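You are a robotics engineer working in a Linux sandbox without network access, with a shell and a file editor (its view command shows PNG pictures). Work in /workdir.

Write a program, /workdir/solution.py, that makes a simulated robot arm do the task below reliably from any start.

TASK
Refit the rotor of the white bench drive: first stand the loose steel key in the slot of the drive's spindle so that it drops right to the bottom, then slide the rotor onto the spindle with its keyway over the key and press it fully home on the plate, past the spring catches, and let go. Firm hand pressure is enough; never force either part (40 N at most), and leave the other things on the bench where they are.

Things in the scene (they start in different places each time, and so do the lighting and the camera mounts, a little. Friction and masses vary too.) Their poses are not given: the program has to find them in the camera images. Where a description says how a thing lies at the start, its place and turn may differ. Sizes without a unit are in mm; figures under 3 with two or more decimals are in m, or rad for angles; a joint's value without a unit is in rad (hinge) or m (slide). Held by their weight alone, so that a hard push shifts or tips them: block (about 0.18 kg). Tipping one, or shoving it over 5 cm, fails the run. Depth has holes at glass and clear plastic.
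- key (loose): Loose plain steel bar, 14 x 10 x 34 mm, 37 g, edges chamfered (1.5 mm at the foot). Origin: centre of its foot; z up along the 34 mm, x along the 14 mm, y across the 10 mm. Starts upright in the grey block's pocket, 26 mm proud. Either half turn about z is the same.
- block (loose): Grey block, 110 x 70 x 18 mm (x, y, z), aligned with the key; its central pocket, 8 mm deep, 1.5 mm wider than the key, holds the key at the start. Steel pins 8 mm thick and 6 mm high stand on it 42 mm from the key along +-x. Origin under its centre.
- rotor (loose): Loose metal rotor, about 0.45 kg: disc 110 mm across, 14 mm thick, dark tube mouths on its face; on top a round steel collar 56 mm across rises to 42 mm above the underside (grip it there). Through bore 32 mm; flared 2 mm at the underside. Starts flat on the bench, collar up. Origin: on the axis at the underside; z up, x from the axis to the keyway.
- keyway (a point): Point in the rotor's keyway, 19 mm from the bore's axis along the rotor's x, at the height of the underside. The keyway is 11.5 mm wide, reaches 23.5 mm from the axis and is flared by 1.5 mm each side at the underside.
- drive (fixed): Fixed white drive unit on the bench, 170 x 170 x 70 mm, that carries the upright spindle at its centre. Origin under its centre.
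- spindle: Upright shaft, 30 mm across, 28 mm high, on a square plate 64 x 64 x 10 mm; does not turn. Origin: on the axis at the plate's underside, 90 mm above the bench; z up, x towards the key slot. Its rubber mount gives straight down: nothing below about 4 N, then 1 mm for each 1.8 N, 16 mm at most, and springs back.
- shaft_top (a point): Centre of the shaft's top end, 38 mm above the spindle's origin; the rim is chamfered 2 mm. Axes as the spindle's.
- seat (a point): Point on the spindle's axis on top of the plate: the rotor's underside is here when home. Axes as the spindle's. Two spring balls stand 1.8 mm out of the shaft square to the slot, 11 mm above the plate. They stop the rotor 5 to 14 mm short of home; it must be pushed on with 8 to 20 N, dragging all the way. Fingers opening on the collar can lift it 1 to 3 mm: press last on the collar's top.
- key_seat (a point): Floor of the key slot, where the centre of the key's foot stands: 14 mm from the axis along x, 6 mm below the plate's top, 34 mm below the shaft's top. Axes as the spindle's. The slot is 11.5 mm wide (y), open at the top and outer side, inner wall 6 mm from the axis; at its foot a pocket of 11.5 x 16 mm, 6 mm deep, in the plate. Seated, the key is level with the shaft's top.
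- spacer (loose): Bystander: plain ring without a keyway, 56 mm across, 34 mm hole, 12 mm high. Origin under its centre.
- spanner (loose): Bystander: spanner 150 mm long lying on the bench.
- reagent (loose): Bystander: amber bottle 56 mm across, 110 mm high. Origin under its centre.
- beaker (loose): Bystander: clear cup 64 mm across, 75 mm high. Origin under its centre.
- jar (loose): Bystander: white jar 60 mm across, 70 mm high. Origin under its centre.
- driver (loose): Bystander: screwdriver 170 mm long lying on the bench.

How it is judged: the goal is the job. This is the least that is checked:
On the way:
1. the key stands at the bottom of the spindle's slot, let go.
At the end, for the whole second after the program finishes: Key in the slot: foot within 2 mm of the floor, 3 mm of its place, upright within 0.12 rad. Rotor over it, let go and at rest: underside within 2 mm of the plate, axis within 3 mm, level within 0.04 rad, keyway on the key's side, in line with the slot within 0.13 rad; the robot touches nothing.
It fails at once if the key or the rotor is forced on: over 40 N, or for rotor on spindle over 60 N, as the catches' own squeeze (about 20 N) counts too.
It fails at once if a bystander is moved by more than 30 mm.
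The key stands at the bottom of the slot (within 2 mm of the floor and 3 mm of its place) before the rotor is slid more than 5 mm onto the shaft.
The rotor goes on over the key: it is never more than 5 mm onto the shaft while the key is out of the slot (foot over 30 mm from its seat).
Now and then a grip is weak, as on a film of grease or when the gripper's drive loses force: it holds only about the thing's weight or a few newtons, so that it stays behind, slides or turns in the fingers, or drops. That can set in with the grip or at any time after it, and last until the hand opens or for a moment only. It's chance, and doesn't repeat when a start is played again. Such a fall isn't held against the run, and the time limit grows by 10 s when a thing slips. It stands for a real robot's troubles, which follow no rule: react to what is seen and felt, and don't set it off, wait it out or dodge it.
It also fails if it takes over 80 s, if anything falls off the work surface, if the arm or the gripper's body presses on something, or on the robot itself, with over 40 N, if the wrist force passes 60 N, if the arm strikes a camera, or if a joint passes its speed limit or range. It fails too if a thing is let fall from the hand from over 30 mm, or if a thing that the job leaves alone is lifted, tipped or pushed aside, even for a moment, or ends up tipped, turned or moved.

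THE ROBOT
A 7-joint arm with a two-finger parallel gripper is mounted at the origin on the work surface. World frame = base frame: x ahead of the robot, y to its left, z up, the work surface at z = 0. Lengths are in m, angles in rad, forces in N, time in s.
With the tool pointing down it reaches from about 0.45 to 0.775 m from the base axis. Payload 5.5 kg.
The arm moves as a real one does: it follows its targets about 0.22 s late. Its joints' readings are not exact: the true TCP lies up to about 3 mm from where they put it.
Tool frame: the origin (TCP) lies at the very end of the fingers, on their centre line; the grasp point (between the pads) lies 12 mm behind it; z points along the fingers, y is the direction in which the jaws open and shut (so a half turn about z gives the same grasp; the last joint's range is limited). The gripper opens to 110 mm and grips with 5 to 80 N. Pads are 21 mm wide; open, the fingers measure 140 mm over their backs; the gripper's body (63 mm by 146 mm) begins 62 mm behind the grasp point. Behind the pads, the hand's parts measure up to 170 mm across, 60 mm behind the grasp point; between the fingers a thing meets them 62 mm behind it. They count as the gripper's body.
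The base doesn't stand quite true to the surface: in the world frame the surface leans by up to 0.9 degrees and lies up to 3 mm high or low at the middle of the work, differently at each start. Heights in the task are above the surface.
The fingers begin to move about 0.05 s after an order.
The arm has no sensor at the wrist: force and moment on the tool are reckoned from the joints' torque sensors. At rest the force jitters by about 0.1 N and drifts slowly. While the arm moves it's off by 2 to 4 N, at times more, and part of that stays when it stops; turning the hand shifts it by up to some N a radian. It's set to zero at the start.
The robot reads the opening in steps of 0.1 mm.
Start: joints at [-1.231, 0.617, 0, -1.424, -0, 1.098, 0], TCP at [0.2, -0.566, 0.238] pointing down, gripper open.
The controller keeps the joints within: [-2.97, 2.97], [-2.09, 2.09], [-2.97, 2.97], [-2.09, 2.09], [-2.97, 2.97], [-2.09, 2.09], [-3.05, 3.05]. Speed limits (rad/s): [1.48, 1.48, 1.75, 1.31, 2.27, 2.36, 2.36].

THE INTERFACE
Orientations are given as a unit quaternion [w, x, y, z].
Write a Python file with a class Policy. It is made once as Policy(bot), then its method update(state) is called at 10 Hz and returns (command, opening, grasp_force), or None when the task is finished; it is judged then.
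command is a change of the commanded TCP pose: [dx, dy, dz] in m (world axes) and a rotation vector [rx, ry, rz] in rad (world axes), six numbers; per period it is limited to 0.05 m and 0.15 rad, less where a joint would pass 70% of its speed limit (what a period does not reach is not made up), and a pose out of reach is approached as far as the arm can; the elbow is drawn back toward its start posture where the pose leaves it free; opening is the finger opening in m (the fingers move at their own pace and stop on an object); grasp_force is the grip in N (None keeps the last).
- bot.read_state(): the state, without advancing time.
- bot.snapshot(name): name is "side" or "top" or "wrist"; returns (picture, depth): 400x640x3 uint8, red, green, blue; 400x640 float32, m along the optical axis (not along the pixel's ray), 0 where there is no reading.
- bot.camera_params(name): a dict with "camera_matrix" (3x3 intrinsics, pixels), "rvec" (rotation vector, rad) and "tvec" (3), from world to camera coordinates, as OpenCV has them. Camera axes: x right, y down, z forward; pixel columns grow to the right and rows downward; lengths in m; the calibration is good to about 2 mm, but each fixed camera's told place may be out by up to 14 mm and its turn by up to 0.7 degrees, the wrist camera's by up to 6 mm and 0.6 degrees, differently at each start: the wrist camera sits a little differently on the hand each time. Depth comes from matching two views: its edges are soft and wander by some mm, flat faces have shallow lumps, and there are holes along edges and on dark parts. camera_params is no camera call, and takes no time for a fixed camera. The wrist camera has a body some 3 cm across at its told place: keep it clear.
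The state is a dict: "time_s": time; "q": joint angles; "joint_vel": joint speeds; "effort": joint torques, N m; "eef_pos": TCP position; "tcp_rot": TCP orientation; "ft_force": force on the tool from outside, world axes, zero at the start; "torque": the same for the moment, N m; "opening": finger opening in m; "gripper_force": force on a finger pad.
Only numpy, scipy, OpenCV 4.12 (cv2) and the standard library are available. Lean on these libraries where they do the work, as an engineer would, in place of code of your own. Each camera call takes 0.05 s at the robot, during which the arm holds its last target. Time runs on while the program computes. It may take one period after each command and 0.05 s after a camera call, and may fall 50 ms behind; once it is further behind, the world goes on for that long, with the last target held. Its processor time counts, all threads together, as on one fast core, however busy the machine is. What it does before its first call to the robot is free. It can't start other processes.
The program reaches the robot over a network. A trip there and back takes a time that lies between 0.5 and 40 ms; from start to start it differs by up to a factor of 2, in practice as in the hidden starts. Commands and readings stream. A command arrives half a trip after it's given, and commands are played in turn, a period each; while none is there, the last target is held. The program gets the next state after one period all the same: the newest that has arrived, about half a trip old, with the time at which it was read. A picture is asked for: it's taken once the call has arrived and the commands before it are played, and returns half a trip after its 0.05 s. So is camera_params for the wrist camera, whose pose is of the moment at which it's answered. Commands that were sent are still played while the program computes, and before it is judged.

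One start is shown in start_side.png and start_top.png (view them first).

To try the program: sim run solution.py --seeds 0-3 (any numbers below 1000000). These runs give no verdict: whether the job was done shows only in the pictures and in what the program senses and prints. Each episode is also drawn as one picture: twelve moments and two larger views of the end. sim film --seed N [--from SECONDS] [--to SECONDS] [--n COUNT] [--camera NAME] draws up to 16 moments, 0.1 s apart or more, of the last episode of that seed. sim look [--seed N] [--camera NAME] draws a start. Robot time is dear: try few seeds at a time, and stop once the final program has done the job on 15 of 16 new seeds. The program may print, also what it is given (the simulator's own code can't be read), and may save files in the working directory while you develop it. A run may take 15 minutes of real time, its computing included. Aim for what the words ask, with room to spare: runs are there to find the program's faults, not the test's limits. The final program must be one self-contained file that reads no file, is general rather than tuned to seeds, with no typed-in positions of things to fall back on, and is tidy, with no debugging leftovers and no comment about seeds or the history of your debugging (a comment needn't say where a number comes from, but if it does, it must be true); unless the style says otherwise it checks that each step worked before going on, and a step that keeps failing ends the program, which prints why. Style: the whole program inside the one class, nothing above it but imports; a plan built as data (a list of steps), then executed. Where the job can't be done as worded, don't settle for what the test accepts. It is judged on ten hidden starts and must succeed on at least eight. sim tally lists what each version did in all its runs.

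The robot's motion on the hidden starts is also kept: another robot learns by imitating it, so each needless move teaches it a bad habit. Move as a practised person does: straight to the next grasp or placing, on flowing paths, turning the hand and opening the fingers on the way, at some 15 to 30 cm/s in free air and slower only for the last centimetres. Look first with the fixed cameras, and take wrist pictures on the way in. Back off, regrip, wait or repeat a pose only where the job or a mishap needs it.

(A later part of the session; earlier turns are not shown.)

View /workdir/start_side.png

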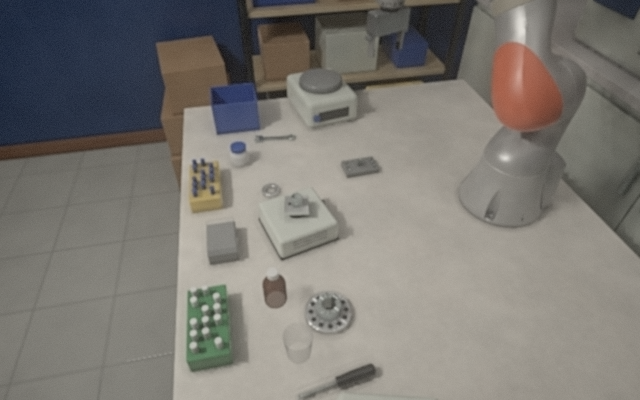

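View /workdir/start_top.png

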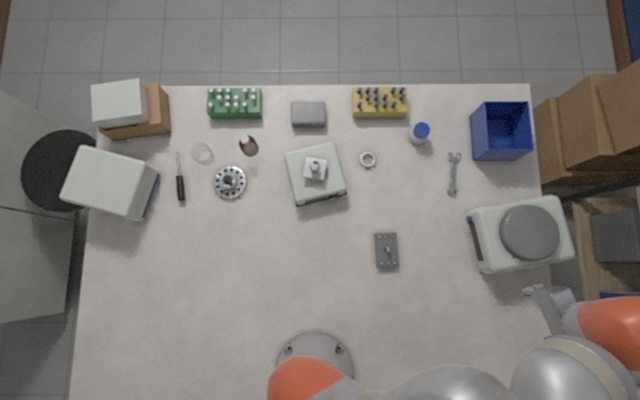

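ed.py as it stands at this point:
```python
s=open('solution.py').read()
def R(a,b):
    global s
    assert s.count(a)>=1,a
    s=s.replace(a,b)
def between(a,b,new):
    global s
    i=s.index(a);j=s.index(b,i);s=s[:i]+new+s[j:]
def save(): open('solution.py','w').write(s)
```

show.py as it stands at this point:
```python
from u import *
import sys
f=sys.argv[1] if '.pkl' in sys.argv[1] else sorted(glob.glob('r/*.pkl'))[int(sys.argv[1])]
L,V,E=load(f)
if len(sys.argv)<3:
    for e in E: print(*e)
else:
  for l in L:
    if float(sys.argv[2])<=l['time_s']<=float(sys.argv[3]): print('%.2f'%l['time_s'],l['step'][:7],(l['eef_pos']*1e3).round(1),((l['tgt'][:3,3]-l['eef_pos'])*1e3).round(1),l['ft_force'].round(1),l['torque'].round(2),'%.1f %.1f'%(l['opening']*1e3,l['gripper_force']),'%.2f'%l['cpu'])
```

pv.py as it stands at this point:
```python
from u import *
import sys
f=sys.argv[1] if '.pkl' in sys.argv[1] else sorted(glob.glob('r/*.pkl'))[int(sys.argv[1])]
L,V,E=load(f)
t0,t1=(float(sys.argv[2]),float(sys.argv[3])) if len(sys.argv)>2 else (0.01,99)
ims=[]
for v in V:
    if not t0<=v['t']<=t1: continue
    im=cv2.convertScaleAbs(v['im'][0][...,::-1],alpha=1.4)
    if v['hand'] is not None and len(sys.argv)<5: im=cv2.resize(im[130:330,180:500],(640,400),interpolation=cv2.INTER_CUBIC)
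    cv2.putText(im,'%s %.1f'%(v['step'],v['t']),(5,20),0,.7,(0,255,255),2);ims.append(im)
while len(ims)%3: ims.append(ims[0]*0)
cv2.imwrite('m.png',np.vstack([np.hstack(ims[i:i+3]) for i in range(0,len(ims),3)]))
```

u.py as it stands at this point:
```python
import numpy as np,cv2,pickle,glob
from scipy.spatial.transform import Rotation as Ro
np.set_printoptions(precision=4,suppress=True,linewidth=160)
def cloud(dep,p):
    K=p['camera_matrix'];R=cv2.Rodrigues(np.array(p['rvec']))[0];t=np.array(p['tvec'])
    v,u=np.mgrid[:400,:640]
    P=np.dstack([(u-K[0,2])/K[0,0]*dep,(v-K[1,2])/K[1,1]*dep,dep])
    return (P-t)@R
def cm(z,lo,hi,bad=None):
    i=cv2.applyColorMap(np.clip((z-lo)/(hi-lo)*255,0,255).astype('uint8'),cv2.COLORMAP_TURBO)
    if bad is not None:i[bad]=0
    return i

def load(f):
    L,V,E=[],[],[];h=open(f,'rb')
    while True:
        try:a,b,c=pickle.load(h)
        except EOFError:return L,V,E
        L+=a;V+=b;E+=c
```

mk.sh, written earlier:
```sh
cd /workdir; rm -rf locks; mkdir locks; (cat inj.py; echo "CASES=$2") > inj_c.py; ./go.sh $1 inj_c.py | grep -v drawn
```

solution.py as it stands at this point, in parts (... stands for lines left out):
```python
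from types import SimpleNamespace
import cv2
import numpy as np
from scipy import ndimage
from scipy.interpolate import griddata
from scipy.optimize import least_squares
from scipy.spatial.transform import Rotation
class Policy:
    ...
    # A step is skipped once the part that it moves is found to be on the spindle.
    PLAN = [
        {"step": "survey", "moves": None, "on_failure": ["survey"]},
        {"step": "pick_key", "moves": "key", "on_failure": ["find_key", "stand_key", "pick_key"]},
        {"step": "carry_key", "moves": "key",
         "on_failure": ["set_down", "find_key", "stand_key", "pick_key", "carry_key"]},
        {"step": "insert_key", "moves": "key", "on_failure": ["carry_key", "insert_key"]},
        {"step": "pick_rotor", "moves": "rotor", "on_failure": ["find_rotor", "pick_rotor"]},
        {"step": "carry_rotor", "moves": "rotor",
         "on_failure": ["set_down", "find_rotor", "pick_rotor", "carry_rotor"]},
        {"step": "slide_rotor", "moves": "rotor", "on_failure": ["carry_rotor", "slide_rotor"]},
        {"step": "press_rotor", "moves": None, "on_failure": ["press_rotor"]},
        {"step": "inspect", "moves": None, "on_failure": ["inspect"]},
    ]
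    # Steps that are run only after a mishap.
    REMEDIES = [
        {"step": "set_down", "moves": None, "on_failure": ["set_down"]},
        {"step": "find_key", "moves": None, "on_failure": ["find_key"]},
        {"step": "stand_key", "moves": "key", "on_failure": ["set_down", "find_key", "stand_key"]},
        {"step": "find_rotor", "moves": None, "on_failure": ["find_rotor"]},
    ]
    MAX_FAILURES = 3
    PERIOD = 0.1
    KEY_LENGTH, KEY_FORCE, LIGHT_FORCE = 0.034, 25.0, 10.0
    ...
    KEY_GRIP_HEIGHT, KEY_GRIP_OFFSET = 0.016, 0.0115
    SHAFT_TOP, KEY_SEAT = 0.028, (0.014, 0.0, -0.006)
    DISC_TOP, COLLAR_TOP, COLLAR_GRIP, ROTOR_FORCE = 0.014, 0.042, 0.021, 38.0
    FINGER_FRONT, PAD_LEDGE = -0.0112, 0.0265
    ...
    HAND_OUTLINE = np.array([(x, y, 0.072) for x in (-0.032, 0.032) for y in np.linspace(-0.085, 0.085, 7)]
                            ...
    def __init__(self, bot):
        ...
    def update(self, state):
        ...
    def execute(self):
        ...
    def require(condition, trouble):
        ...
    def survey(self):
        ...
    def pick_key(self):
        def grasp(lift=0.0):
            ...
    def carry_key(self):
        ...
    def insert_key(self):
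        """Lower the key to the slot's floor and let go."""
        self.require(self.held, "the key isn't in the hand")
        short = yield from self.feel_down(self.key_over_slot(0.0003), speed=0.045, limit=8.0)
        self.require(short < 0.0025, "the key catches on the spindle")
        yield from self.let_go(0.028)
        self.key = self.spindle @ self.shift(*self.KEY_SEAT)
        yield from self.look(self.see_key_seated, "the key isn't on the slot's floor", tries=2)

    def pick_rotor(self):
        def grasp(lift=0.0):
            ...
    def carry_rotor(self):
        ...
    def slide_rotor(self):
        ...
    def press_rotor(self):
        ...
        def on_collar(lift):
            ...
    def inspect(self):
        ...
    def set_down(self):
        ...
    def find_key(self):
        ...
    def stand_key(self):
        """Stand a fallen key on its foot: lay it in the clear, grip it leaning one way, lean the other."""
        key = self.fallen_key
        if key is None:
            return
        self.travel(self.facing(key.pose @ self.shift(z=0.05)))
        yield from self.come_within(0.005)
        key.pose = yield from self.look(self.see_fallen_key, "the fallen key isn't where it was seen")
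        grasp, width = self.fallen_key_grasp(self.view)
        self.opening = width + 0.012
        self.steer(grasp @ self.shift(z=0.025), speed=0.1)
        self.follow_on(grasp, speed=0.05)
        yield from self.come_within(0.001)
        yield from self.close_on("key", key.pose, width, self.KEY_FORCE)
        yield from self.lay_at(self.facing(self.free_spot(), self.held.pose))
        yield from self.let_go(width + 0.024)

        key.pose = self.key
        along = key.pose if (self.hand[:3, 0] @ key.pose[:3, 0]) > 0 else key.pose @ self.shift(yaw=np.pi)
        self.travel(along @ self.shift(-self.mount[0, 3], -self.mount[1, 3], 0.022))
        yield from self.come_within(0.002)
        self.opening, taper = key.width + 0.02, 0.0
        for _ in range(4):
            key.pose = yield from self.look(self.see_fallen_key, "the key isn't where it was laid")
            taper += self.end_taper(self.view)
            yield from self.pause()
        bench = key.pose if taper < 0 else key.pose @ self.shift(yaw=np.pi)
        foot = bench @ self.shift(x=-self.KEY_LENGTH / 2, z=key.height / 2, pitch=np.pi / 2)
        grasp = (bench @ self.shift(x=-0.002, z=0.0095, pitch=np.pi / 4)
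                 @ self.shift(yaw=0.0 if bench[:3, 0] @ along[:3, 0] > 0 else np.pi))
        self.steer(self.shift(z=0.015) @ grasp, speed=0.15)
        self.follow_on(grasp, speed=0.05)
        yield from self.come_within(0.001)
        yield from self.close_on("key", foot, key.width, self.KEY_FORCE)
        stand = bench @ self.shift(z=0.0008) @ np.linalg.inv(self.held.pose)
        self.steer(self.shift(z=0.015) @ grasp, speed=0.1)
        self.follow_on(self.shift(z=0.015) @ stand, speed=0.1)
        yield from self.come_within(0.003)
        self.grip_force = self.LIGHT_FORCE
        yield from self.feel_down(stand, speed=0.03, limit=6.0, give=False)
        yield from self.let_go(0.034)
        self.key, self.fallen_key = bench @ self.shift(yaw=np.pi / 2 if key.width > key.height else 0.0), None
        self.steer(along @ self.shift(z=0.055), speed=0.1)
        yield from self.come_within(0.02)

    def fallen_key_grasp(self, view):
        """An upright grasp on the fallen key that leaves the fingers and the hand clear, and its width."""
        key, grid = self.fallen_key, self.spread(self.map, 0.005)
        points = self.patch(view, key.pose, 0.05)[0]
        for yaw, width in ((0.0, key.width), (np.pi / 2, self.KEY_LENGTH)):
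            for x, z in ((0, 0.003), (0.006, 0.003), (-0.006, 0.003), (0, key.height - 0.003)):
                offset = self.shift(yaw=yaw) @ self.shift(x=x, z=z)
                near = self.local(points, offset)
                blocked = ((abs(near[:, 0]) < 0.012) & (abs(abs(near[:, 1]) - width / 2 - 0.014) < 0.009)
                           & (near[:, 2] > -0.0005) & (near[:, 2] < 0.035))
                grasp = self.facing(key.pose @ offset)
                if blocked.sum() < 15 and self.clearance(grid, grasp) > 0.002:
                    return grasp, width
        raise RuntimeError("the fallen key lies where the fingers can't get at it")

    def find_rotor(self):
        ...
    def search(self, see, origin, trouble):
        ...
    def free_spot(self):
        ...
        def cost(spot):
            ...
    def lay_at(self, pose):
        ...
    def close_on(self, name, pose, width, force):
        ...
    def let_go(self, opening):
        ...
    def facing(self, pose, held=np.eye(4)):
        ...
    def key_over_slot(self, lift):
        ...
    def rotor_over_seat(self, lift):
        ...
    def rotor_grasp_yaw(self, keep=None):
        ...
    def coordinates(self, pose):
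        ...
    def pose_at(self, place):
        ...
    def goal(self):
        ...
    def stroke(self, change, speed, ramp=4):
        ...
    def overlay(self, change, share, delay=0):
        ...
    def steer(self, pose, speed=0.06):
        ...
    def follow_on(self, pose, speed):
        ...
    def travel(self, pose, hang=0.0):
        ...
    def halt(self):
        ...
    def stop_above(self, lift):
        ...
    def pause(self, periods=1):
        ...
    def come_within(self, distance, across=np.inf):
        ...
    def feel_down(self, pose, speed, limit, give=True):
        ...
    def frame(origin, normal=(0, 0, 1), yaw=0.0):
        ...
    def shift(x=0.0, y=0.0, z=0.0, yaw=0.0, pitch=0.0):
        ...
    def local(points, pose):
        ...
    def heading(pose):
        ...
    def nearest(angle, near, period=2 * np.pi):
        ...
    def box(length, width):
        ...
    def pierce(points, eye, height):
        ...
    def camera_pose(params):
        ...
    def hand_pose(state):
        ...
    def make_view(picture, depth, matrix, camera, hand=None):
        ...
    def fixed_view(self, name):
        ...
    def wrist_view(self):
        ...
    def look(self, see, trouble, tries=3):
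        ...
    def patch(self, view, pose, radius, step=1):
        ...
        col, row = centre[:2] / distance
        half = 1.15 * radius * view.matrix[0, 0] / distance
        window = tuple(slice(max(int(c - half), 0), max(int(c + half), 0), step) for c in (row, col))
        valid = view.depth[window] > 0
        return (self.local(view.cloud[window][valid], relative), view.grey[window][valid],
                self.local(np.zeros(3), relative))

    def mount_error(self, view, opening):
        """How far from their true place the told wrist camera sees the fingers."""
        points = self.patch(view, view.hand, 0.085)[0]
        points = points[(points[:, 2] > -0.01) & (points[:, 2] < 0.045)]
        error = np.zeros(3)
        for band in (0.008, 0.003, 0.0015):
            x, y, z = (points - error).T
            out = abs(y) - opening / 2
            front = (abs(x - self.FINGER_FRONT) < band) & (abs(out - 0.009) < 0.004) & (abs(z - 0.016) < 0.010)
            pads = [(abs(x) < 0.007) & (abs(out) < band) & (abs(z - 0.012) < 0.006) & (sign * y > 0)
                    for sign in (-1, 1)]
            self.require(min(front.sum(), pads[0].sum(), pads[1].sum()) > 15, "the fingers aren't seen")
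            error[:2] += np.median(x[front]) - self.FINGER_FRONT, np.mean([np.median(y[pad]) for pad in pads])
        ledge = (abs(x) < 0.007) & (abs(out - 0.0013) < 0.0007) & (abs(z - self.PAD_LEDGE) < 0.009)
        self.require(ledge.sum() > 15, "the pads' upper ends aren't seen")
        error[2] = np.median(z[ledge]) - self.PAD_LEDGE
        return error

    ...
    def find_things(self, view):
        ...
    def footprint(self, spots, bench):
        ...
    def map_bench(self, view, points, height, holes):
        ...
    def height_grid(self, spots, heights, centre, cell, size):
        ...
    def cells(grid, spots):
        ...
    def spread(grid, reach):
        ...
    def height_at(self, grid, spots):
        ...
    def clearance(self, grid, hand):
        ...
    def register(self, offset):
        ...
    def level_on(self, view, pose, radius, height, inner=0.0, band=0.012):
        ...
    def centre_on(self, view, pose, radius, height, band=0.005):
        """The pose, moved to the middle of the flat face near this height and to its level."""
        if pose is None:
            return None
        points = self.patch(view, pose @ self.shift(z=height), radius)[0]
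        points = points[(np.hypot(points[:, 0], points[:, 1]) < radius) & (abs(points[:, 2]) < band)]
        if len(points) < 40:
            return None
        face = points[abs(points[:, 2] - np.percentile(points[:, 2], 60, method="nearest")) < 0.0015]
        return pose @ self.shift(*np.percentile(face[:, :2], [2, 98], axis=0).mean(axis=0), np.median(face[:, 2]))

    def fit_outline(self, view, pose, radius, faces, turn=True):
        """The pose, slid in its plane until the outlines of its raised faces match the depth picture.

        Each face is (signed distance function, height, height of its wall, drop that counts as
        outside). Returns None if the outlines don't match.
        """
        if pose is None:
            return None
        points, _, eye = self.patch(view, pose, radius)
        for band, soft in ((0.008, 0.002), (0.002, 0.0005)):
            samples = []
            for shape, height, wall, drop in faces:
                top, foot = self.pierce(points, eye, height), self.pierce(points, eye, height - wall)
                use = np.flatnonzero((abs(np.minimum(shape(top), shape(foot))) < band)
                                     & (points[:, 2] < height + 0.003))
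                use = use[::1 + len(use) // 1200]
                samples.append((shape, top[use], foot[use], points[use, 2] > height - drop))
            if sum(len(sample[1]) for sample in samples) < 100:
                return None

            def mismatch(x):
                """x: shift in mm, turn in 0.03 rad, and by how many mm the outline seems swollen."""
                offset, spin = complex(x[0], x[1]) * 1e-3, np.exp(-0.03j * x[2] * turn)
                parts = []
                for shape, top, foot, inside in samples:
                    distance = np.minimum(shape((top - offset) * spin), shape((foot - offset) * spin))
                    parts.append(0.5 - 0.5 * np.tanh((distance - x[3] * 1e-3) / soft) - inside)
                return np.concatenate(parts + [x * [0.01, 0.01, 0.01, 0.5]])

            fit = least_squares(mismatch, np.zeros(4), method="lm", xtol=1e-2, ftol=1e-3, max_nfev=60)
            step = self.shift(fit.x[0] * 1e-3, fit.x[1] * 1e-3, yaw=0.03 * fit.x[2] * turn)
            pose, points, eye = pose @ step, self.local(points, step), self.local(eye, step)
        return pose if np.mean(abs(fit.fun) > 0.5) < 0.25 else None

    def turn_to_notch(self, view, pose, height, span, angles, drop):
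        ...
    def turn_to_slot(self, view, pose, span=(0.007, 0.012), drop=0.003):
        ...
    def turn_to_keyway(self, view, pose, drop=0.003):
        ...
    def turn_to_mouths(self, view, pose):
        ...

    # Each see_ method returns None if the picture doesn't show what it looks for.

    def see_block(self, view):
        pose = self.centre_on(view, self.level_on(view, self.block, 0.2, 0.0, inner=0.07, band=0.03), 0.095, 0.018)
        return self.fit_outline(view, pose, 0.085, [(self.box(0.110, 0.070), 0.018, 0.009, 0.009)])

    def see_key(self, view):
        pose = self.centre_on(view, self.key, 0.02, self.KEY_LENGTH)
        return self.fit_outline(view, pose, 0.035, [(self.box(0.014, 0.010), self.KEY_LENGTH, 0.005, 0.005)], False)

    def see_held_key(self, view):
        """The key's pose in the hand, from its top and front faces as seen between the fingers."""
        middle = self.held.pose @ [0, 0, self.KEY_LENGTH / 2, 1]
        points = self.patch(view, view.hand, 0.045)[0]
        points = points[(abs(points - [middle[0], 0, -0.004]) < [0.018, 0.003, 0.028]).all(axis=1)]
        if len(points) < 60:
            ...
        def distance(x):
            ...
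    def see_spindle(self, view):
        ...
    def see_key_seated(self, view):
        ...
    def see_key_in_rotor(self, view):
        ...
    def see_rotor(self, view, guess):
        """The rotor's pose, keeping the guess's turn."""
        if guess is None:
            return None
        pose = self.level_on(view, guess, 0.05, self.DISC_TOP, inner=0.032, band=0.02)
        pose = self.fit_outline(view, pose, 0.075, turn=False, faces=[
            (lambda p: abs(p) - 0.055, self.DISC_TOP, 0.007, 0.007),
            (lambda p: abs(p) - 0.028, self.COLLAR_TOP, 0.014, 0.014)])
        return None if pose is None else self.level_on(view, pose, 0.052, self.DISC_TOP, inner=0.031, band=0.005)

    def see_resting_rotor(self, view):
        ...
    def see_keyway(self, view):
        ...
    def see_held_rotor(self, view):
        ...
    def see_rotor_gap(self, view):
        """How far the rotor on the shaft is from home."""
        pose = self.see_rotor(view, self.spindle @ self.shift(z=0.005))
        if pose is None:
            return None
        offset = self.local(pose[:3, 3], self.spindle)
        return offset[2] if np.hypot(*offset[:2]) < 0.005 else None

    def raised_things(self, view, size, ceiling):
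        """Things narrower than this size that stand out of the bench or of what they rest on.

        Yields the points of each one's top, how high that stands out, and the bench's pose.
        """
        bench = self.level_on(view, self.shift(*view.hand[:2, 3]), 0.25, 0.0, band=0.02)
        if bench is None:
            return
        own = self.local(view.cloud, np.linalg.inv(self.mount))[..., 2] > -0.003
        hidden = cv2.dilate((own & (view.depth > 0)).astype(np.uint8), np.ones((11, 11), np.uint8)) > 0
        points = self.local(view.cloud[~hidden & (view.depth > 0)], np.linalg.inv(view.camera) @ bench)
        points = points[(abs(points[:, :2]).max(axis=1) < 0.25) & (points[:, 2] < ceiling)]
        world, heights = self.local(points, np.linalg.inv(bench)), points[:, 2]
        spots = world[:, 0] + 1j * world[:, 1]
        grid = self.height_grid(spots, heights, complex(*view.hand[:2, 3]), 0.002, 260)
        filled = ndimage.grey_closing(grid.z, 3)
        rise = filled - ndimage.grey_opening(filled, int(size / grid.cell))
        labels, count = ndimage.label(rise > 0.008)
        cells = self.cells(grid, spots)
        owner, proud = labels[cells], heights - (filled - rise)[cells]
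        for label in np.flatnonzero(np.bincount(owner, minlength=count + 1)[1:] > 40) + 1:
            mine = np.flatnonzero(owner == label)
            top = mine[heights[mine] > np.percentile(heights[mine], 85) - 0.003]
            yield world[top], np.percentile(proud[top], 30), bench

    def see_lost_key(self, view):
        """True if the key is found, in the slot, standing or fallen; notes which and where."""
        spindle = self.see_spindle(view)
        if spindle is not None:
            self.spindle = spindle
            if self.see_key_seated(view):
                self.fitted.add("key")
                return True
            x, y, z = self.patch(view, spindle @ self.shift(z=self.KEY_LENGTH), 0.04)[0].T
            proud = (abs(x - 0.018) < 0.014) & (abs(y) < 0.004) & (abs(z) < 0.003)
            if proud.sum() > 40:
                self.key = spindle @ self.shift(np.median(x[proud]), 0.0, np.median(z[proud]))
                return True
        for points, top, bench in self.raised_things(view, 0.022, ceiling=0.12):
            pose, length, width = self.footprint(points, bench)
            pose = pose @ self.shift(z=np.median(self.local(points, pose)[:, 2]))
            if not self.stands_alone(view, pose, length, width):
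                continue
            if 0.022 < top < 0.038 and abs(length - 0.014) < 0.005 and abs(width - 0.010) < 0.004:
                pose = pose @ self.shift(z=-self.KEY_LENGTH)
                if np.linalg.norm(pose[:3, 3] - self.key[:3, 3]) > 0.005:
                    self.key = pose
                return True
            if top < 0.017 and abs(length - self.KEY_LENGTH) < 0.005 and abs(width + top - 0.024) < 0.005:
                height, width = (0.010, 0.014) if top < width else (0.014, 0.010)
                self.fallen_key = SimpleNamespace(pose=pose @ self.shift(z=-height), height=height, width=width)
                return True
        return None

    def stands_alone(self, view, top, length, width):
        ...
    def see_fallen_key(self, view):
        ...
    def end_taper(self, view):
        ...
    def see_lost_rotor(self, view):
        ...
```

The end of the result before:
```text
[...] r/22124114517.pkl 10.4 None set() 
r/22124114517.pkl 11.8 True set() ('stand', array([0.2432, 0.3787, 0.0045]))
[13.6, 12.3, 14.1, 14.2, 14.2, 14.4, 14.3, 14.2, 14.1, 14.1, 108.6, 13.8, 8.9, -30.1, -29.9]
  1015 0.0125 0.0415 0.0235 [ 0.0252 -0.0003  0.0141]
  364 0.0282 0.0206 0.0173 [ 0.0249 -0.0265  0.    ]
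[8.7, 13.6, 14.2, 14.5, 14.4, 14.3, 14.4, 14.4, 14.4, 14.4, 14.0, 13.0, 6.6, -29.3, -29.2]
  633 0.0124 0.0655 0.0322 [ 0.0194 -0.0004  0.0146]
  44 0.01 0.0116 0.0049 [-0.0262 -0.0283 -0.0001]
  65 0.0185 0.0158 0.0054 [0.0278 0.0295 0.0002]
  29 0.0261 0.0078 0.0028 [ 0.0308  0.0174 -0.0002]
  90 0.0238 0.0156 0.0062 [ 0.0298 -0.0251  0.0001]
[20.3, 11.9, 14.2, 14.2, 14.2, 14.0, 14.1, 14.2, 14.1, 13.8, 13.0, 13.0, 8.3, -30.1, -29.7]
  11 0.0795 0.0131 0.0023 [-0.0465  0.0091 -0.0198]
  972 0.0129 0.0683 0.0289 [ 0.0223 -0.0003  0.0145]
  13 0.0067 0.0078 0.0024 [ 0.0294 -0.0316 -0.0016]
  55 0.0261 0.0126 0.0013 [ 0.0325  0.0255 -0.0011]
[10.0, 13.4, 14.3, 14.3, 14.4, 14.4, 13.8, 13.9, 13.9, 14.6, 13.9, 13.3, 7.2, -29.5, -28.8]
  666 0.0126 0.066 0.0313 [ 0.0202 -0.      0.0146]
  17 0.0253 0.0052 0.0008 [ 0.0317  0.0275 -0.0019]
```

```bash
cd /workdir; python3 - <<'E'
from ed import R,between,save
between("            x, y, z = self.patch(view, spindle @","        for points, top, bench in self.raised_things(view, 0.022",'''            x, y, z = self.patch(view, spindle, 0.06)[0].T
            proud = (abs(x - 0.018) < 0.014) & (abs(y) < 0.004) & (abs(z - self.KEY_LENGTH) < 0.003)
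            toppled = (abs(x - 0.036) < 0.018) & (abs(y) < 0.004) & (abs(z - 0.014) < 0.002)
            if proud.sum() > 40:
                self.key = spindle @ self.shift(np.median(x[proud]), 0.0, np.median(z[proud]) - self.KEY_LENGTH)
                return True
            if toppled.sum() > 80:
                pose = spindle @ self.shift(np.percentile(x[toppled], 98) - self.KEY_LENGTH / 2)
                self.fallen_key = SimpleNamespace(pose=pose, height=0.014, width=0.010)
                return True
''')
save()
E
bash mk.sh 20-27 "[('none',0,0,0),('insert_key',2,2,.003),('carry_rotor',9,3,.004),('carry_key',8,2,.004),('keyoff',0,0,(.004,0,0)),('slide_rotor',3,3,.004),('carry_key',12,2,.004),('carry_rotor',13,3,.004)]"
```

```text
seed 20: ran (19.59 s)
  peaks (forces smoothed over 0.04 s; joint_speed as a share of its limit): {'wrist_N': 23.09, 'joint_speed': 0.4}
  printed:
    /workdir/r/22265828926.pkl
    inject ('none', 0, 0, 0)
    18.2 s: the rotor is home over the key.
seed 21: ran (42.2 s, 0.71 s of it while the program computed)
  peaks (forces smoothed over 0.04 s; joint_speed as a share of its limit): {'wrist_N': 23.53, 'joint_speed': 0.49}
  printed:
    /workdir/r/22265955829.pkl
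    inject ('carry_key', 8, 2, 0.004)
    5.2 s: carry_key failed: the key slipped out of the fingers
    40.8 s: the rotor is home over the key.
seed 22: ran (21.28 s)
  peaks (forces smoothed over 0.04 s; joint_speed as a share of its limit): {'wrist_N': 24.0, 'joint_speed': 0.51}
  printed:
    /workdir/r/22265867024.pkl
    inject ('insert_key', 2, 2, 0.003)
    8.9 s: insert_key failed: the key slipped out of the fingers
    8.9 s: carry_key failed: the key isn't in the hand
    19.9 s: the rotor is home over the key.
seed 23: ran (20.58 s)
  peaks (forces smoothed over 0.04 s; joint_speed as a share of its limit): {'wrist_N': 7.91, 'joint_speed': 0.32}
  printed:
    /workdir/r/22265937798.pkl
    inject ('carry_rotor', 9, 3, 0.004)
    14.8 s: carry_rotor failed: the rotor slipped out of the fingers
    19.2 s: the rotor is home over the key.
seed 24: ran (17.27 s)
  peaks (forces smoothed over 0.04 s; joint_speed as a share of its limit): {'wrist_N': 9.72, 'joint_speed': 0.33}
  printed:
    /workdir/r/22291250783.pkl
    inject ('keyoff', 0, 0, (0.004, 0, 0))
    7.6 s: insert_key failed: the key isn't on the slot's floor
    7.6 s: carry_key failed: the key isn't in the hand
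    9.7 s: pick_key failed: the fingers didn't close on the key
    11.8 s: pick_key failed: the fingers didn't close on the key
    13.9 s: pick_key failed: the fingers didn't close on the key
    16.0 s: pick_key failed: the fingers didn't close on the key
    Giving up: pick_key keeps failing.
seed 25: ran (18.03 s)
  peaks (forces smoothed over 0.04 s; joint_speed as a share of its limit): {'wrist_N': 24.39, 'joint_speed': 0.32}
  printed:
    /workdir/r/22291651115.pkl
    inject ('slide_rotor', 3, 3, 0.004)
    13.6 s: slide_rotor failed: the rotor slipped out of the fingers
    13.6 s: carry_rotor failed: the rotor isn't in the hand
    16.6 s: the rotor is home over the key.
seed 26: stopped at 17.85 s: the force at the wrist passed 60 N (17.85 s, 0.41 s of it while the program computed)
  peaks (forces smoothed over 0.04 s; joint_speed as a share of its limit): {'wrist_N': 70.73, 'joint_speed': 0.44}
  printed:
    /workdir/r/22293321869.pkl
    inject ('carry_key', 12, 2, 0.004)
    7.9 s: carry_key failed: the key slipped out of the fingers
    13.0 s: stand_key failed: the hand bumped into something
    13.8 s: stand_key failed: the hand bumped into something
    14.5 s: stand_key failed: the hand bumped into something
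seed 27: ran (19.87 s)
  peaks (forces smoothed over 0.04 s; joint_speed as a share of its limit): {'wrist_N': 5.63, 'joint_speed': 0.36}
  printed:
    /workdir/r/22315383766.pkl
    inject ('carry_rotor', 13, 3, 0.004)
    15.4 s: carry_rotor failed: the rotor slipped out of the fingers
    18.4 s: the rotor is home over the key.
8 run
```

```bash
cd /workdir; python3 show.py r/22265937798.pkl | tail -14; python3 show.py r/22315383766.pkl | tail -12;  python3 show.py r/22291250783.pkl | grep -v turn_| head -30; python3 show.py r/22291250783.pkl 6.6 9.9; python3 show.py r/22293321869.pkl | grep -v turn_|tail -32;python3 show.py r/22293321869.pkl 11.9 13.2;  python3 pv.py r/22265937798.pkl 14.7 30 f; cp m.png m1.png; python3 pv.py r/22291250783.pkl 7 9.9; cp m.png m2.png; python3 pv.py r/22293321869.pkl 10 13.6 f;python3 -c "
import cv2,numpy as np
cv2.imwrite('m.png',np.vstack([cv2.imread(x)[:800] for x in('m1.png','m2.png','m.png')]))"
```

View /workdir/m.png

```text
12.19 see_keyway ([413.0, -299.8, 6.3], -65.8, [3.0, 5.0])
12.19 rotor_grasp_yaw 1.9136548450271094
13.55 carry_rotor
14.85 set_down
14.85 find_rotor
15.25 see_rotor ([635.9, 80.8, 89.7], -27.6, [4.0, 6.0])
15.25 see_rotor_gap -0.014868191725051341
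15.25 see_lost_rotor True
15.25 press_rotor
15.25 see_rotor ([636.2, 80.5, 89.6], -27.6, [2.0, 9.0])
15.25 see_rotor_gap -0.014962842919199798
19.17 see_rotor ([636.6, 80.2, 90.5], -27.6, [1.0, 8.0])
19.17 see_rotor_gap -0.014092593373805506
19.17 see_key_in_rotor True
13.73 carry_rotor
15.43 set_down
15.43 find_rotor
15.83 see_rotor ([679.4, 46.6, 91.0], -22.9, [-17.0, -3.0])
15.83 see_rotor_gap -0.014872236174190218
15.83 see_lost_rotor True
15.83 press_rotor
15.83 see_rotor ([679.7, 46.4, 91.1], -22.9, [-16.0, -3.0])
15.83 see_rotor_gap -0.014817981248407575
18.45 see_rotor ([679.3, 46.4, 91.5], -22.9, [-17.0, -3.0])
18.45 see_rotor_gap -0.014432261357143272
18.45 see_key_in_rotor True
0.0 survey
0.0 mount_error [-0.005  -0.0037 -0.0015]
0.0 pick_key
2.02 see_block ([581.7, -264.6, -0.1], 175.2, [-10.0, -13.0])
2.48 see_key ([582.1, -264.7, 9.3], 175.2, [-10.0, -13.0])
3.83 carry_key
4.83 see_spindle ([519.0, -106.2, 102.4], -24.1, [-10.0, -13.0])
4.83 see_held_key ([11.7, 0.0, -16.0], 0.0, [7.0, 0.0])
5.6 see_spindle ([518.9, -108.0, 101.1], -23.9, [-12.0, -13.0])
5.6 see_held_key ([11.7, 0.0, -16.1], 0.0, [4.0, 0.0])
5.6 insert_key
7.36 see_key_seated None
7.62 see_key_seated None
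7.62 carry_key
7.62 set_down
7.62 find_key
8.08 see_spindle ([518.7, -108.3, 101.0], -23.4, [-12.0, -13.0])
8.08 see_key_seated None
8.08 see_lost_key True
8.08 stand_key
8.08 pick_key
8.44 see_key ([520.4, -108.7, 95.9], -23.4, [-12.0, -13.0])
9.71 find_key
10.11 see_spindle ([519.1, -108.3, 100.9], -24.0, [-11.0, -13.0])
10.11 see_key_seated None
10.11 see_lost_key True
10.11 stand_key
10.11 pick_key
10.57 see_key ([519.6, -108.3, 97.5], -24.0, [-11.0, -13.0])
11.82 find_key
6.66 insert_ [ 544.4 -119.7  127.9] [  1.4  -0.4 -14. ] [-0.4 -2.1  0.2] [-0.16 -0.07 -0.28] 9.6 25.0 0.00
6.76 insert_ [ 544.9 -119.8  123.5] [  1.2  -0.3 -11.8] [-0.5 -1.8  0.3] [-0.13 -0.05 -0.29] 9.6 25.0 0.00
6.86 insert_ [ 545.3 -119.9  119.1] [ 0.8 -0.2 -7.5] [-0.9 -2.4 -0. ] [-0.15 -0.03 -0.37] 9.6 25.0 0.00
6.96 insert_ [ 545.7 -120.   115.5] [ 0.4 -0.1 -3.9] [-1.4 -1.9  5.7] [-0.09  0.16 -0.27] 9.6 25.0 0.00
7.06 insert_ [ 545.9 -120.1  113.5] [ 0.1 -0.   0. ] [-2.7 -1.4  9.5] [-0.04  0.26 -0.31] 9.6 25.0 0.00
7.16 insert_ [ 546.1 -120.1  112.6] [ 0.  -0.   0.9] [-1.9 -1.7 10.5] [-0.02  0.25 -0.27] 9.6 25.0 0.00
7.26 insert_ [ 546.1 -120.1  112.7] [-0.  -0.   0.8] [-0.3 -1.8  0.9] [-0.16 -0.09 -0.27] 16.5 0.0 0.00
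7.36 insert_ [ 546.  -120.1  113. ] [ 0.  -0.   0.5] [-0.  -1.4  0.4] [-0.11 -0.05 -0.22] 26.6 0.0 0.01
7.52 insert_ [ 546.1 -120.1  113.4] [-0.  -0.   0.1] [-0.6 -1.7  0. ] [-0.09  0.02 -0.25] 27.9 0.0 0.00
7.62 find_ke [ 546.1 -120.1  113.4] [ 0.  -0.   0.1] [-0.3 -1.7  0.2] [-0.1   0.   -0.26] 27.9 0.0 0.01
7.78 find_ke [ 546.1 -120.1  113.5] [ 0. -0.  0.] [-0.3 -1.7  0.2] [-0.09  0.03 -0.26] 31.4 0.0 0.00
7.88 find_ke [ 546.  -120.1  113.5] [ 0. -0.  0.] [-0.3 -1.7  0.1] [-0.1   0.02 -0.25] 33.7 0.0 0.00
7.98 find_ke [ 546.1 -120.1  113.5] [-0. -0. -0.] [-0.6 -1.8  0.2] [-0.09  0.01 -0.28] 34.0 0.0 0.00
8.08 pick_ke [ 546.1 -120.1  113.5] [-1.6  0.3  4.3] [-0.2 -1.7  0.1] [-0.1   0.02 -0.26] 34.0 0.0 0.03
8.24 pick_ke [ 546.  -120.1  113.6] [-3.1  0.5 17. ] [-0.2 -1.9 -0.4] [-0.12 -0.02 -0.26] 34.0 0.0 0.00
8.34 pick_ke [ 545.4 -120.   115.2] [-2.6  0.4 28.3] [-0.2 -1.1 -1.5] [-0.05  0.03 -0.16] 34.0 0.0 0.00
8.44 pick_ke [ 544.4 -119.9  121. ] [-2.1  0.6 25. ] [-0.1 -1.6 -1.9] [-0.    0.14 -0.16] 34.0 0.0 0.01
8.61 pick_ke [ 543.4 -119.7  135.6] [-3.   1.3  5. ] [ 0.  -2.6 -0.7] [ 0.01  0.22 -0.34] 34.0 0.0 0.00
8.71 pick_ke [ 543.  -119.5  140.8] [-4.9  2.4 -7.4] [ 0.4 -2.  -0.4] [ 0.02  0.2  -0.23] 34.0 0.0 0.00
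8.81 pick_ke [ 542.  -119.1  141.9] [ -6.4   3.2 -15.6] [ 1.3 -2.5 -0.6] [-0.    0.17 -0.26] 34.0 0.0 0.00
8.91 pick_ke [ 540.4 -118.3  138.8] [ -7.2   3.6 -19.7] [ 0.6 -2.3  1. ] [-0.14 -0.06 -0.27] 34.0 0.0 0.00
9.01 pick_ke [ 538.3 -117.2  133.5] [ -7.    3.5 -19.7] [ 0.5 -1.6  1.6] [-0.19 -0.2  -0.19] 34.0 0.0 0.00
9.11 pick_ke [ 536.  -116.1  127.1] [ -5.3   2.6 -15.1] [-0.9 -1.9  1.5] [-0.22 -0.17 -0.32] 34.0 0.0 0.00
9.21 pick_ke [ 533.9 -115.   120.9] [-3.1  1.5 -9. ] [-0.2 -1.7  0.6] [-0.16 -0.11 -0.21] 34.0 0.0 0.00
9.31 pick_ke [ 532.3 -114.2  116.3] [-1.5  0.8 -4.4] [-0.4 -1.1 -0.1] [-0.1  -0.03 -0.17] 34.0 0.0 0.00
9.41 pick_ke [ 531.4 -113.7  113.8] [-0.6  0.3 -1.9] [-0.9 -1.7  1. ] [-0.19 -0.12 -0.31] 34.0 0.0 0.00
9.51 pick_ke [ 531.  -113.6  112.7] [-0.2  0.1 -0.8] [-0.7 -1.7  1. ] [-0.15 -0.1  -0.28] 34.0 0.0 0.00
9.61 pick_ke [ 530.8 -113.5  112.3] [-0.1  0.1 -0.3] [-1.8 -4.4  3.6] [-0.68  0.02 -0.22] 28.7 22.2 0.00
9.71 find_ke [ 530.8 -113.5  112.2] [-0.1  0.1 -0.2] [-1.  -2.5  4.5] [-0.31  0.   -0.22] 28.7 23.6 0.00
9.81 find_ke [ 530.9 -113.5  112.1] [-0.1  0.1 -0.1] [-0.5 -1.4  0.9] [-0.12 -0.1  -0.23] 31.7 0.0 0.00
7.86 find_key
8.26 see_spindle ([506.5, 30.0, 99.5], -13.8, [7.0, 2.0])
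8.26 see_key_seated None
8.26 see_lost_key None
9.08 see_spindle ([505.9, 30.0, 99.6], -14.0, [9.0, 4.0])
9.08 see_key_seated None
9.08 see_lost_key None
11.0 see_spindle ([502.2, 29.0, 99.8], -13.9, [8.0, 8.0])
11.0 see_key_seated None
11.0 see_lost_key True
11.0 stand_key
13.01 set_down
13.01 find_key
13.41 see_spindle ([506.0, 29.8, 99.0], -14.1, [3.0, 2.0])
13.41 see_key_seated None
13.41 see_lost_key True
13.41 stand_key
13.82 set_down
13.82 find_key
14.22 see_spindle ([506.1, 29.9, 99.0], -13.8, [3.0, 1.0])
14.22 see_key_seated None
14.22 see_lost_key True
14.22 stand_key
14.53 set_down
14.53 find_key
14.93 see_spindle ([505.9, 29.9, 98.9], -13.9, [4.0, 1.0])
14.93 see_key_seated None
14.93 see_lost_key None
16.46 see_spindle ([504.7, 30.1, 99.7], -13.8, [9.0, 5.0])
16.46 see_key_seated None
16.46 see_lost_key True
16.46 stand_key
11.91 stand_k [464.8 295.3 196.8] [ 30.6 -60.8 -30.4] [-0.5  3.1 -0.3] [-0.04  0.21  0.47] 34.0 0.0 0.00
12.01 stand_k [475.  277.  190.7] [ 28.4 -62.5 -41.1] [-0.   3.   0.6] [0.06 0.1  0.49] 34.0 0.0 0.00
12.11 stand_k [484.8 258.1 180.4] [ 25.9 -63.8 -47.6] [-1.   3.   1.3] [ 0.17 -0.01  0.6 ] 34.0 0.0 0.00
12.21 stand_k [493.8 238.6 166.9] [ 23.  -63.8 -50.9] [-0.1  2.  -0. ] [0.07 0.07 0.36] 34.0 0.0 0.00
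12.31 stand_k [502.  218.8 151.5] [ 19.3 -60.  -52.3] [0.6 2.  0.1] [ 0.11 -0.02  0.39] 34.0 0.0 0.00
12.41 stand_k [509.3 199.1 135.3] [ 14.6 -50.6 -52.9] [0.1 1.1 0.1] [ 0.07 -0.02  0.33] 34.0 0.0 0.00
12.51 stand_k [515.4 180.7 118.8] [  9.7 -37.  -51.8] [0.5 0.5 1.4] [ 0.03 -0.31  0.29] 34.0 0.0 0.00
12.61 stand_k [519.9 165.4 102.1] [  5.4 -22.8 -46.4] [0.1 1.  0.5] [ 0.04 -0.16  0.43] 34.0 0.0 0.00
12.71 stand_k [522.8 154.5  86. ] [  2.6 -11.9 -35.8] [-0.1  0.2 -0.1] [-0.01 -0.09  0.26] 34.0 0.0 0.00
12.81 stand_k [524.2 148.1  71.7] [  1.1  -5.6 -22.9] [ 0.1  0.1 -0.3] [-0.05 -0.17  0.1 ] 34.0 0.0 0.00
12.91 stand_k [525.  145.4  61.2] [ 0.3 -2.8  5. ] [-2.3 17.2 15.8] [ 2.88  0.56 -0.26] 34.0 8.7 0.00
13.01 find_ke [525.4 145.2  55.4] [-0.1 -2.6 10.8] [-2.5 25.8 20.9] [ 4.32  1.03 -0.35] 33.9 12.8 0.00
13.11 find_ke [525.2 145.   57.1] [ 0.1 -2.4  9.1] [  2.5  29.  -27.2] [ 6.42 -0.75 -0.21] 33.8 14.1 0.00
```

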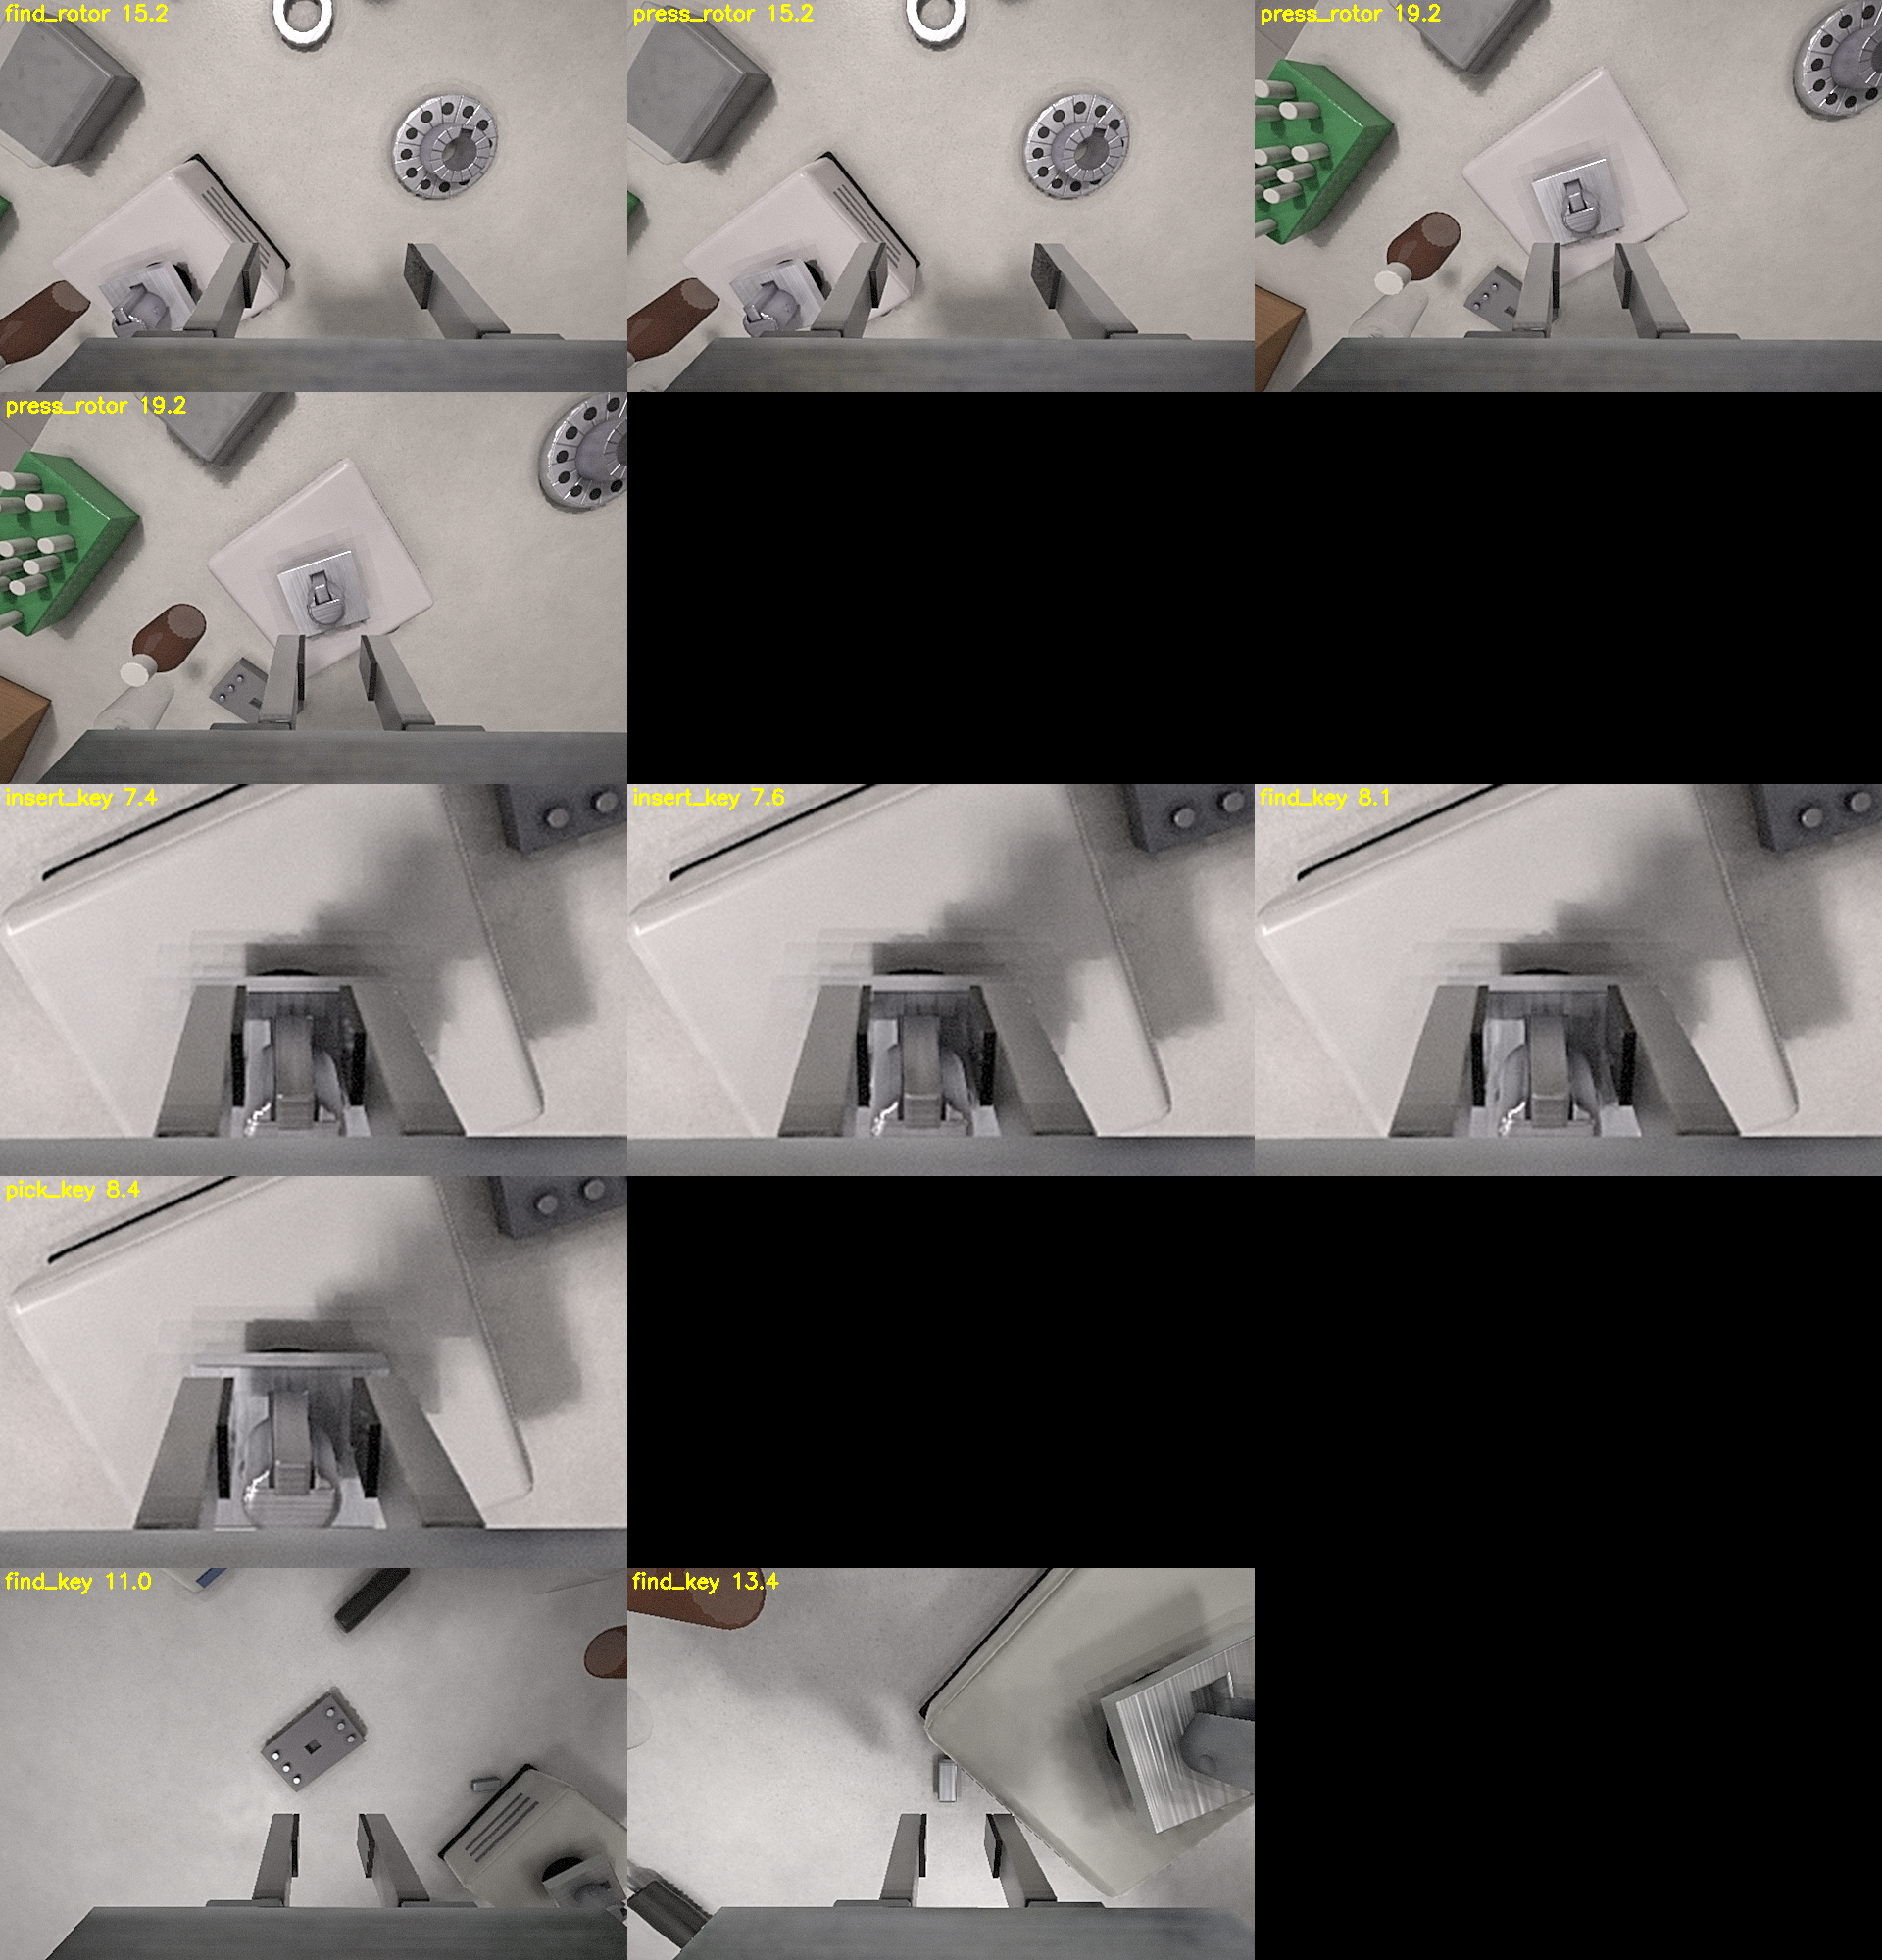

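```bash
cd /workdir; python3 - <<'E'
from ed import R,between,save
R('''        return None if pose is None else self.level_on(view, pose, 0.052, self.DISC_TOP, inner=0.031, band=0.005)
''','''        if pose is None:
            return None
        points, _, eye = self.patch(view, pose @ self.shift(z=self.COLLAR_TOP), 0.035)
        collar = points[(abs(abs(self.pierce(points, eye, 0.0)) - 0.022) < 0.004) & (points[:, 2] < 0.005), 2]
        if len(collar) < 50 or np.mean(collar > -0.004) < 0.6:
            return None
        return self.level_on(view, pose, 0.052, self.DISC_TOP, inner=0.031, band=0.005)
''')
R("return offset[2] if np.hypot(*offset[:2]) < 0.005 else None","return offset[2] if np.hypot(*offset[:2]) < 0.005 and offset[2] > -0.003 else None")
R('''    def see_key(self, view):
''','''    def see_key(self, view):
        """The standing key's pose. In the slot it can't be told from the shaft, and its place is known."""
        if np.linalg.norm(self.key[:3, 3] - self.spindle[:3, 3]) < 0.025:
            return self.key
''')
R("spindle @ self.shift(np.median(x[proud]), 0.0, np.median","spindle @ self.shift(self.KEY_SEAT[0] + 0.001, 0.0, np.median")
R("short < 0.0025","short < 0.0012")
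R('''        if spindle is not None:
            self.spindle = spindle''','''        if spindle is not None and np.linalg.norm(view.hand[:2, 3] - spindle[:2, 3]) < 0.1:
            self.spindle = spindle''')
R('''        self.travel(self.facing(key.pose @ self.shift(z=0.05)))
''','''        around = self.height_at(self.spread(self.map, 0.055), np.array(complex(*key.pose[:2, 3])))
        lift = max(around + 0.015 - self.local(key.pose[:3, 3], self.bench)[2], 0.04)
        self.travel(self.facing(key.pose @ self.shift(z=lift)))
''')
R('''        self.steer(grasp @ self.shift(z=0.025), speed=0.1)
        self.follow_on(grasp, speed=0.05)
''','''        self.steer(grasp @ self.shift(z=lift - 0.005))
        self.follow_on(grasp, speed=0.06)
''')
between("        points = self.patch(view, key.pose, 0.05)[0]","        raise RuntimeError(\"the fallen key lies",'''        points = self.local(self.scene_points(view), key.pose)
        points = points[np.hypot(points[:, 0], points[:, 1]) < 0.06]
        crosswise = [(0.0, key.width, x) for x in (0, 0.007, -0.007, 0.014, -0.014, 0.02, -0.02)]
        lengthwise = [(np.pi / 2, self.KEY_LENGTH, x) for x in (0, 0.007, -0.007)]
        for z in (0.003, key.height - 0.0035):
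            for yaw, width, x in crosswise + lengthwise:
                offset = self.shift(yaw=yaw) @ self.shift(x=x, z=z)
                near = self.local(points, offset)
                blocked = ((abs(near[:, 0]) < 0.013) & (abs(near[:, 1]) < width / 2 + 0.023) & (near[:, 2] > -0.0005)
                           & ((abs(near[:, 1]) > width / 2 + 0.004) | (near[:, 2] > 0.02)))
                grasp = self.facing(key.pose @ offset)
                if blocked.sum() < 15 and self.clearance(grid, grasp) > 0:
                    return grasp, width
''')
between("        own = self.local(view.cloud, np","        spots = world[:, 0]",'''        world = self.scene_points(view)
        points = self.local(world, bench)
        keep = (abs(points[:, :2]).max(axis=1) < 0.25) & (points[:, 2] < ceiling)
        world, heights = world[keep], points[keep, 2]
''')
R('''    def mount_error(''','''    def scene_points(self, view):
        """World points of a wrist picture, without the hand and the smear along its edges."""
        x, _, z = np.moveaxis(self.local(view.cloud, np.linalg.inv(self.mount)), -1, 0)
        own = (view.depth > 0) & (z > -0.003) & (x > -0.04)
        hidden = cv2.dilate(own.astype(np.uint8), np.ones((11, 11), np.uint8)) > 0
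        return self.local(view.cloud[~hidden & (view.depth > 0)], np.linalg.inv(view.camera))

    def mount_error(''')
save()
E
cat > a9.py <<'E'
from u import *
from solution import Policy
S=Policy(None)
for f in sorted(glob.glob('r/*.pkl'))[1:]:
    L,V,E=load(f);o=[]
    for v in V:
        if v['step'] not in('find_rotor','press_rotor','pick_rotor'):continue
        w=S.make_view(*v['im'],v['K'],v['cam'],v['hand']);S.mount=np.linalg.inv(v['hand'])@v['cam'];S.fitted=set()
        S.rotor,S.spindle=v['S']['rotor'],v['S']['spindle']
        if v['step']=='find_rotor': r=S.see_lost_rotor(w);o.append(('F',r,S.fitted,S.rotor[:3,3].round(3)))
        elif v['step']=='pick_rotor': o.append(S.see_resting_rotor(w) is not None)
        else: r=S.see_rotor_gap(w);o.append(None if r is None else round(float(r)*1e3,1))
    if o:print(f,o)
E
python3 a9.py
```

```text
r/21588028521.pkl [True, True, -1.0, -1.0]
r/21588062572.pkl [True, True, 0.2, -0.5]
r/21588133409.pkl [True, True, 0.7, -0.5]
r/21588155941.pkl [True, True, 0.2, -0.8]
r/21609927449.pkl [True, True, -1.5, -1.1]
r/21610701003.pkl [True, True, 0.5, -0.7]
r/21614338700.pkl [True, True, 1.0, -0.6]
r/21614471945.pkl [True, True, 2.2, -0.2]
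r/21959659749.pkl [True, True, -0.4, -0.8, -0.8]
r/21959777053.pkl [True, True, -0.6, -0.6, -0.6]
r/22083542806.pkl [True, True, 0.6, -0.2, -0.3]
r/22083556031.pkl [True, True, ('F', True, set(), array([ 0.527, -0.273,  0.   ])), True, True, 1.1, -0.4, -0.4]
r/22105333478.pkl [True, True, 0.5, -0.7, -0.7]
r/22115131170.pkl [True, True, 0.9, -0.3, -0.2]
r/22120816214.pkl [True, True, ('F', True, set(), array([0.506, 0.156, 0.004])), True, True, 1.1, -0.1, 0.0]
r/22124114517.pkl [True, True, 1.3, -0.2, -0.1]
r/22265828926.pkl [True, True, -0.4, -0.5, -0.6]
r/22265867024.pkl [True, True, 0.7, -0.5, -0.4]
r/22265937798.pkl [True, True, ('F', True, set(), array([ 0.516, -0.209,  0.007])), None, None, None]
r/22265955829.pkl [True, True, 1.1, -0.2, -0.3]
r/22291651115.pkl [True, True, ('F', True, {'rotor'}, array([0.431, 0.228, 0.002])), 0.1, 0.3, 0.3]
r/22315383766.pkl [True, True, ('F', None, set(), array([ 0.581, -0.228,  0.002])), None, None, None]
```

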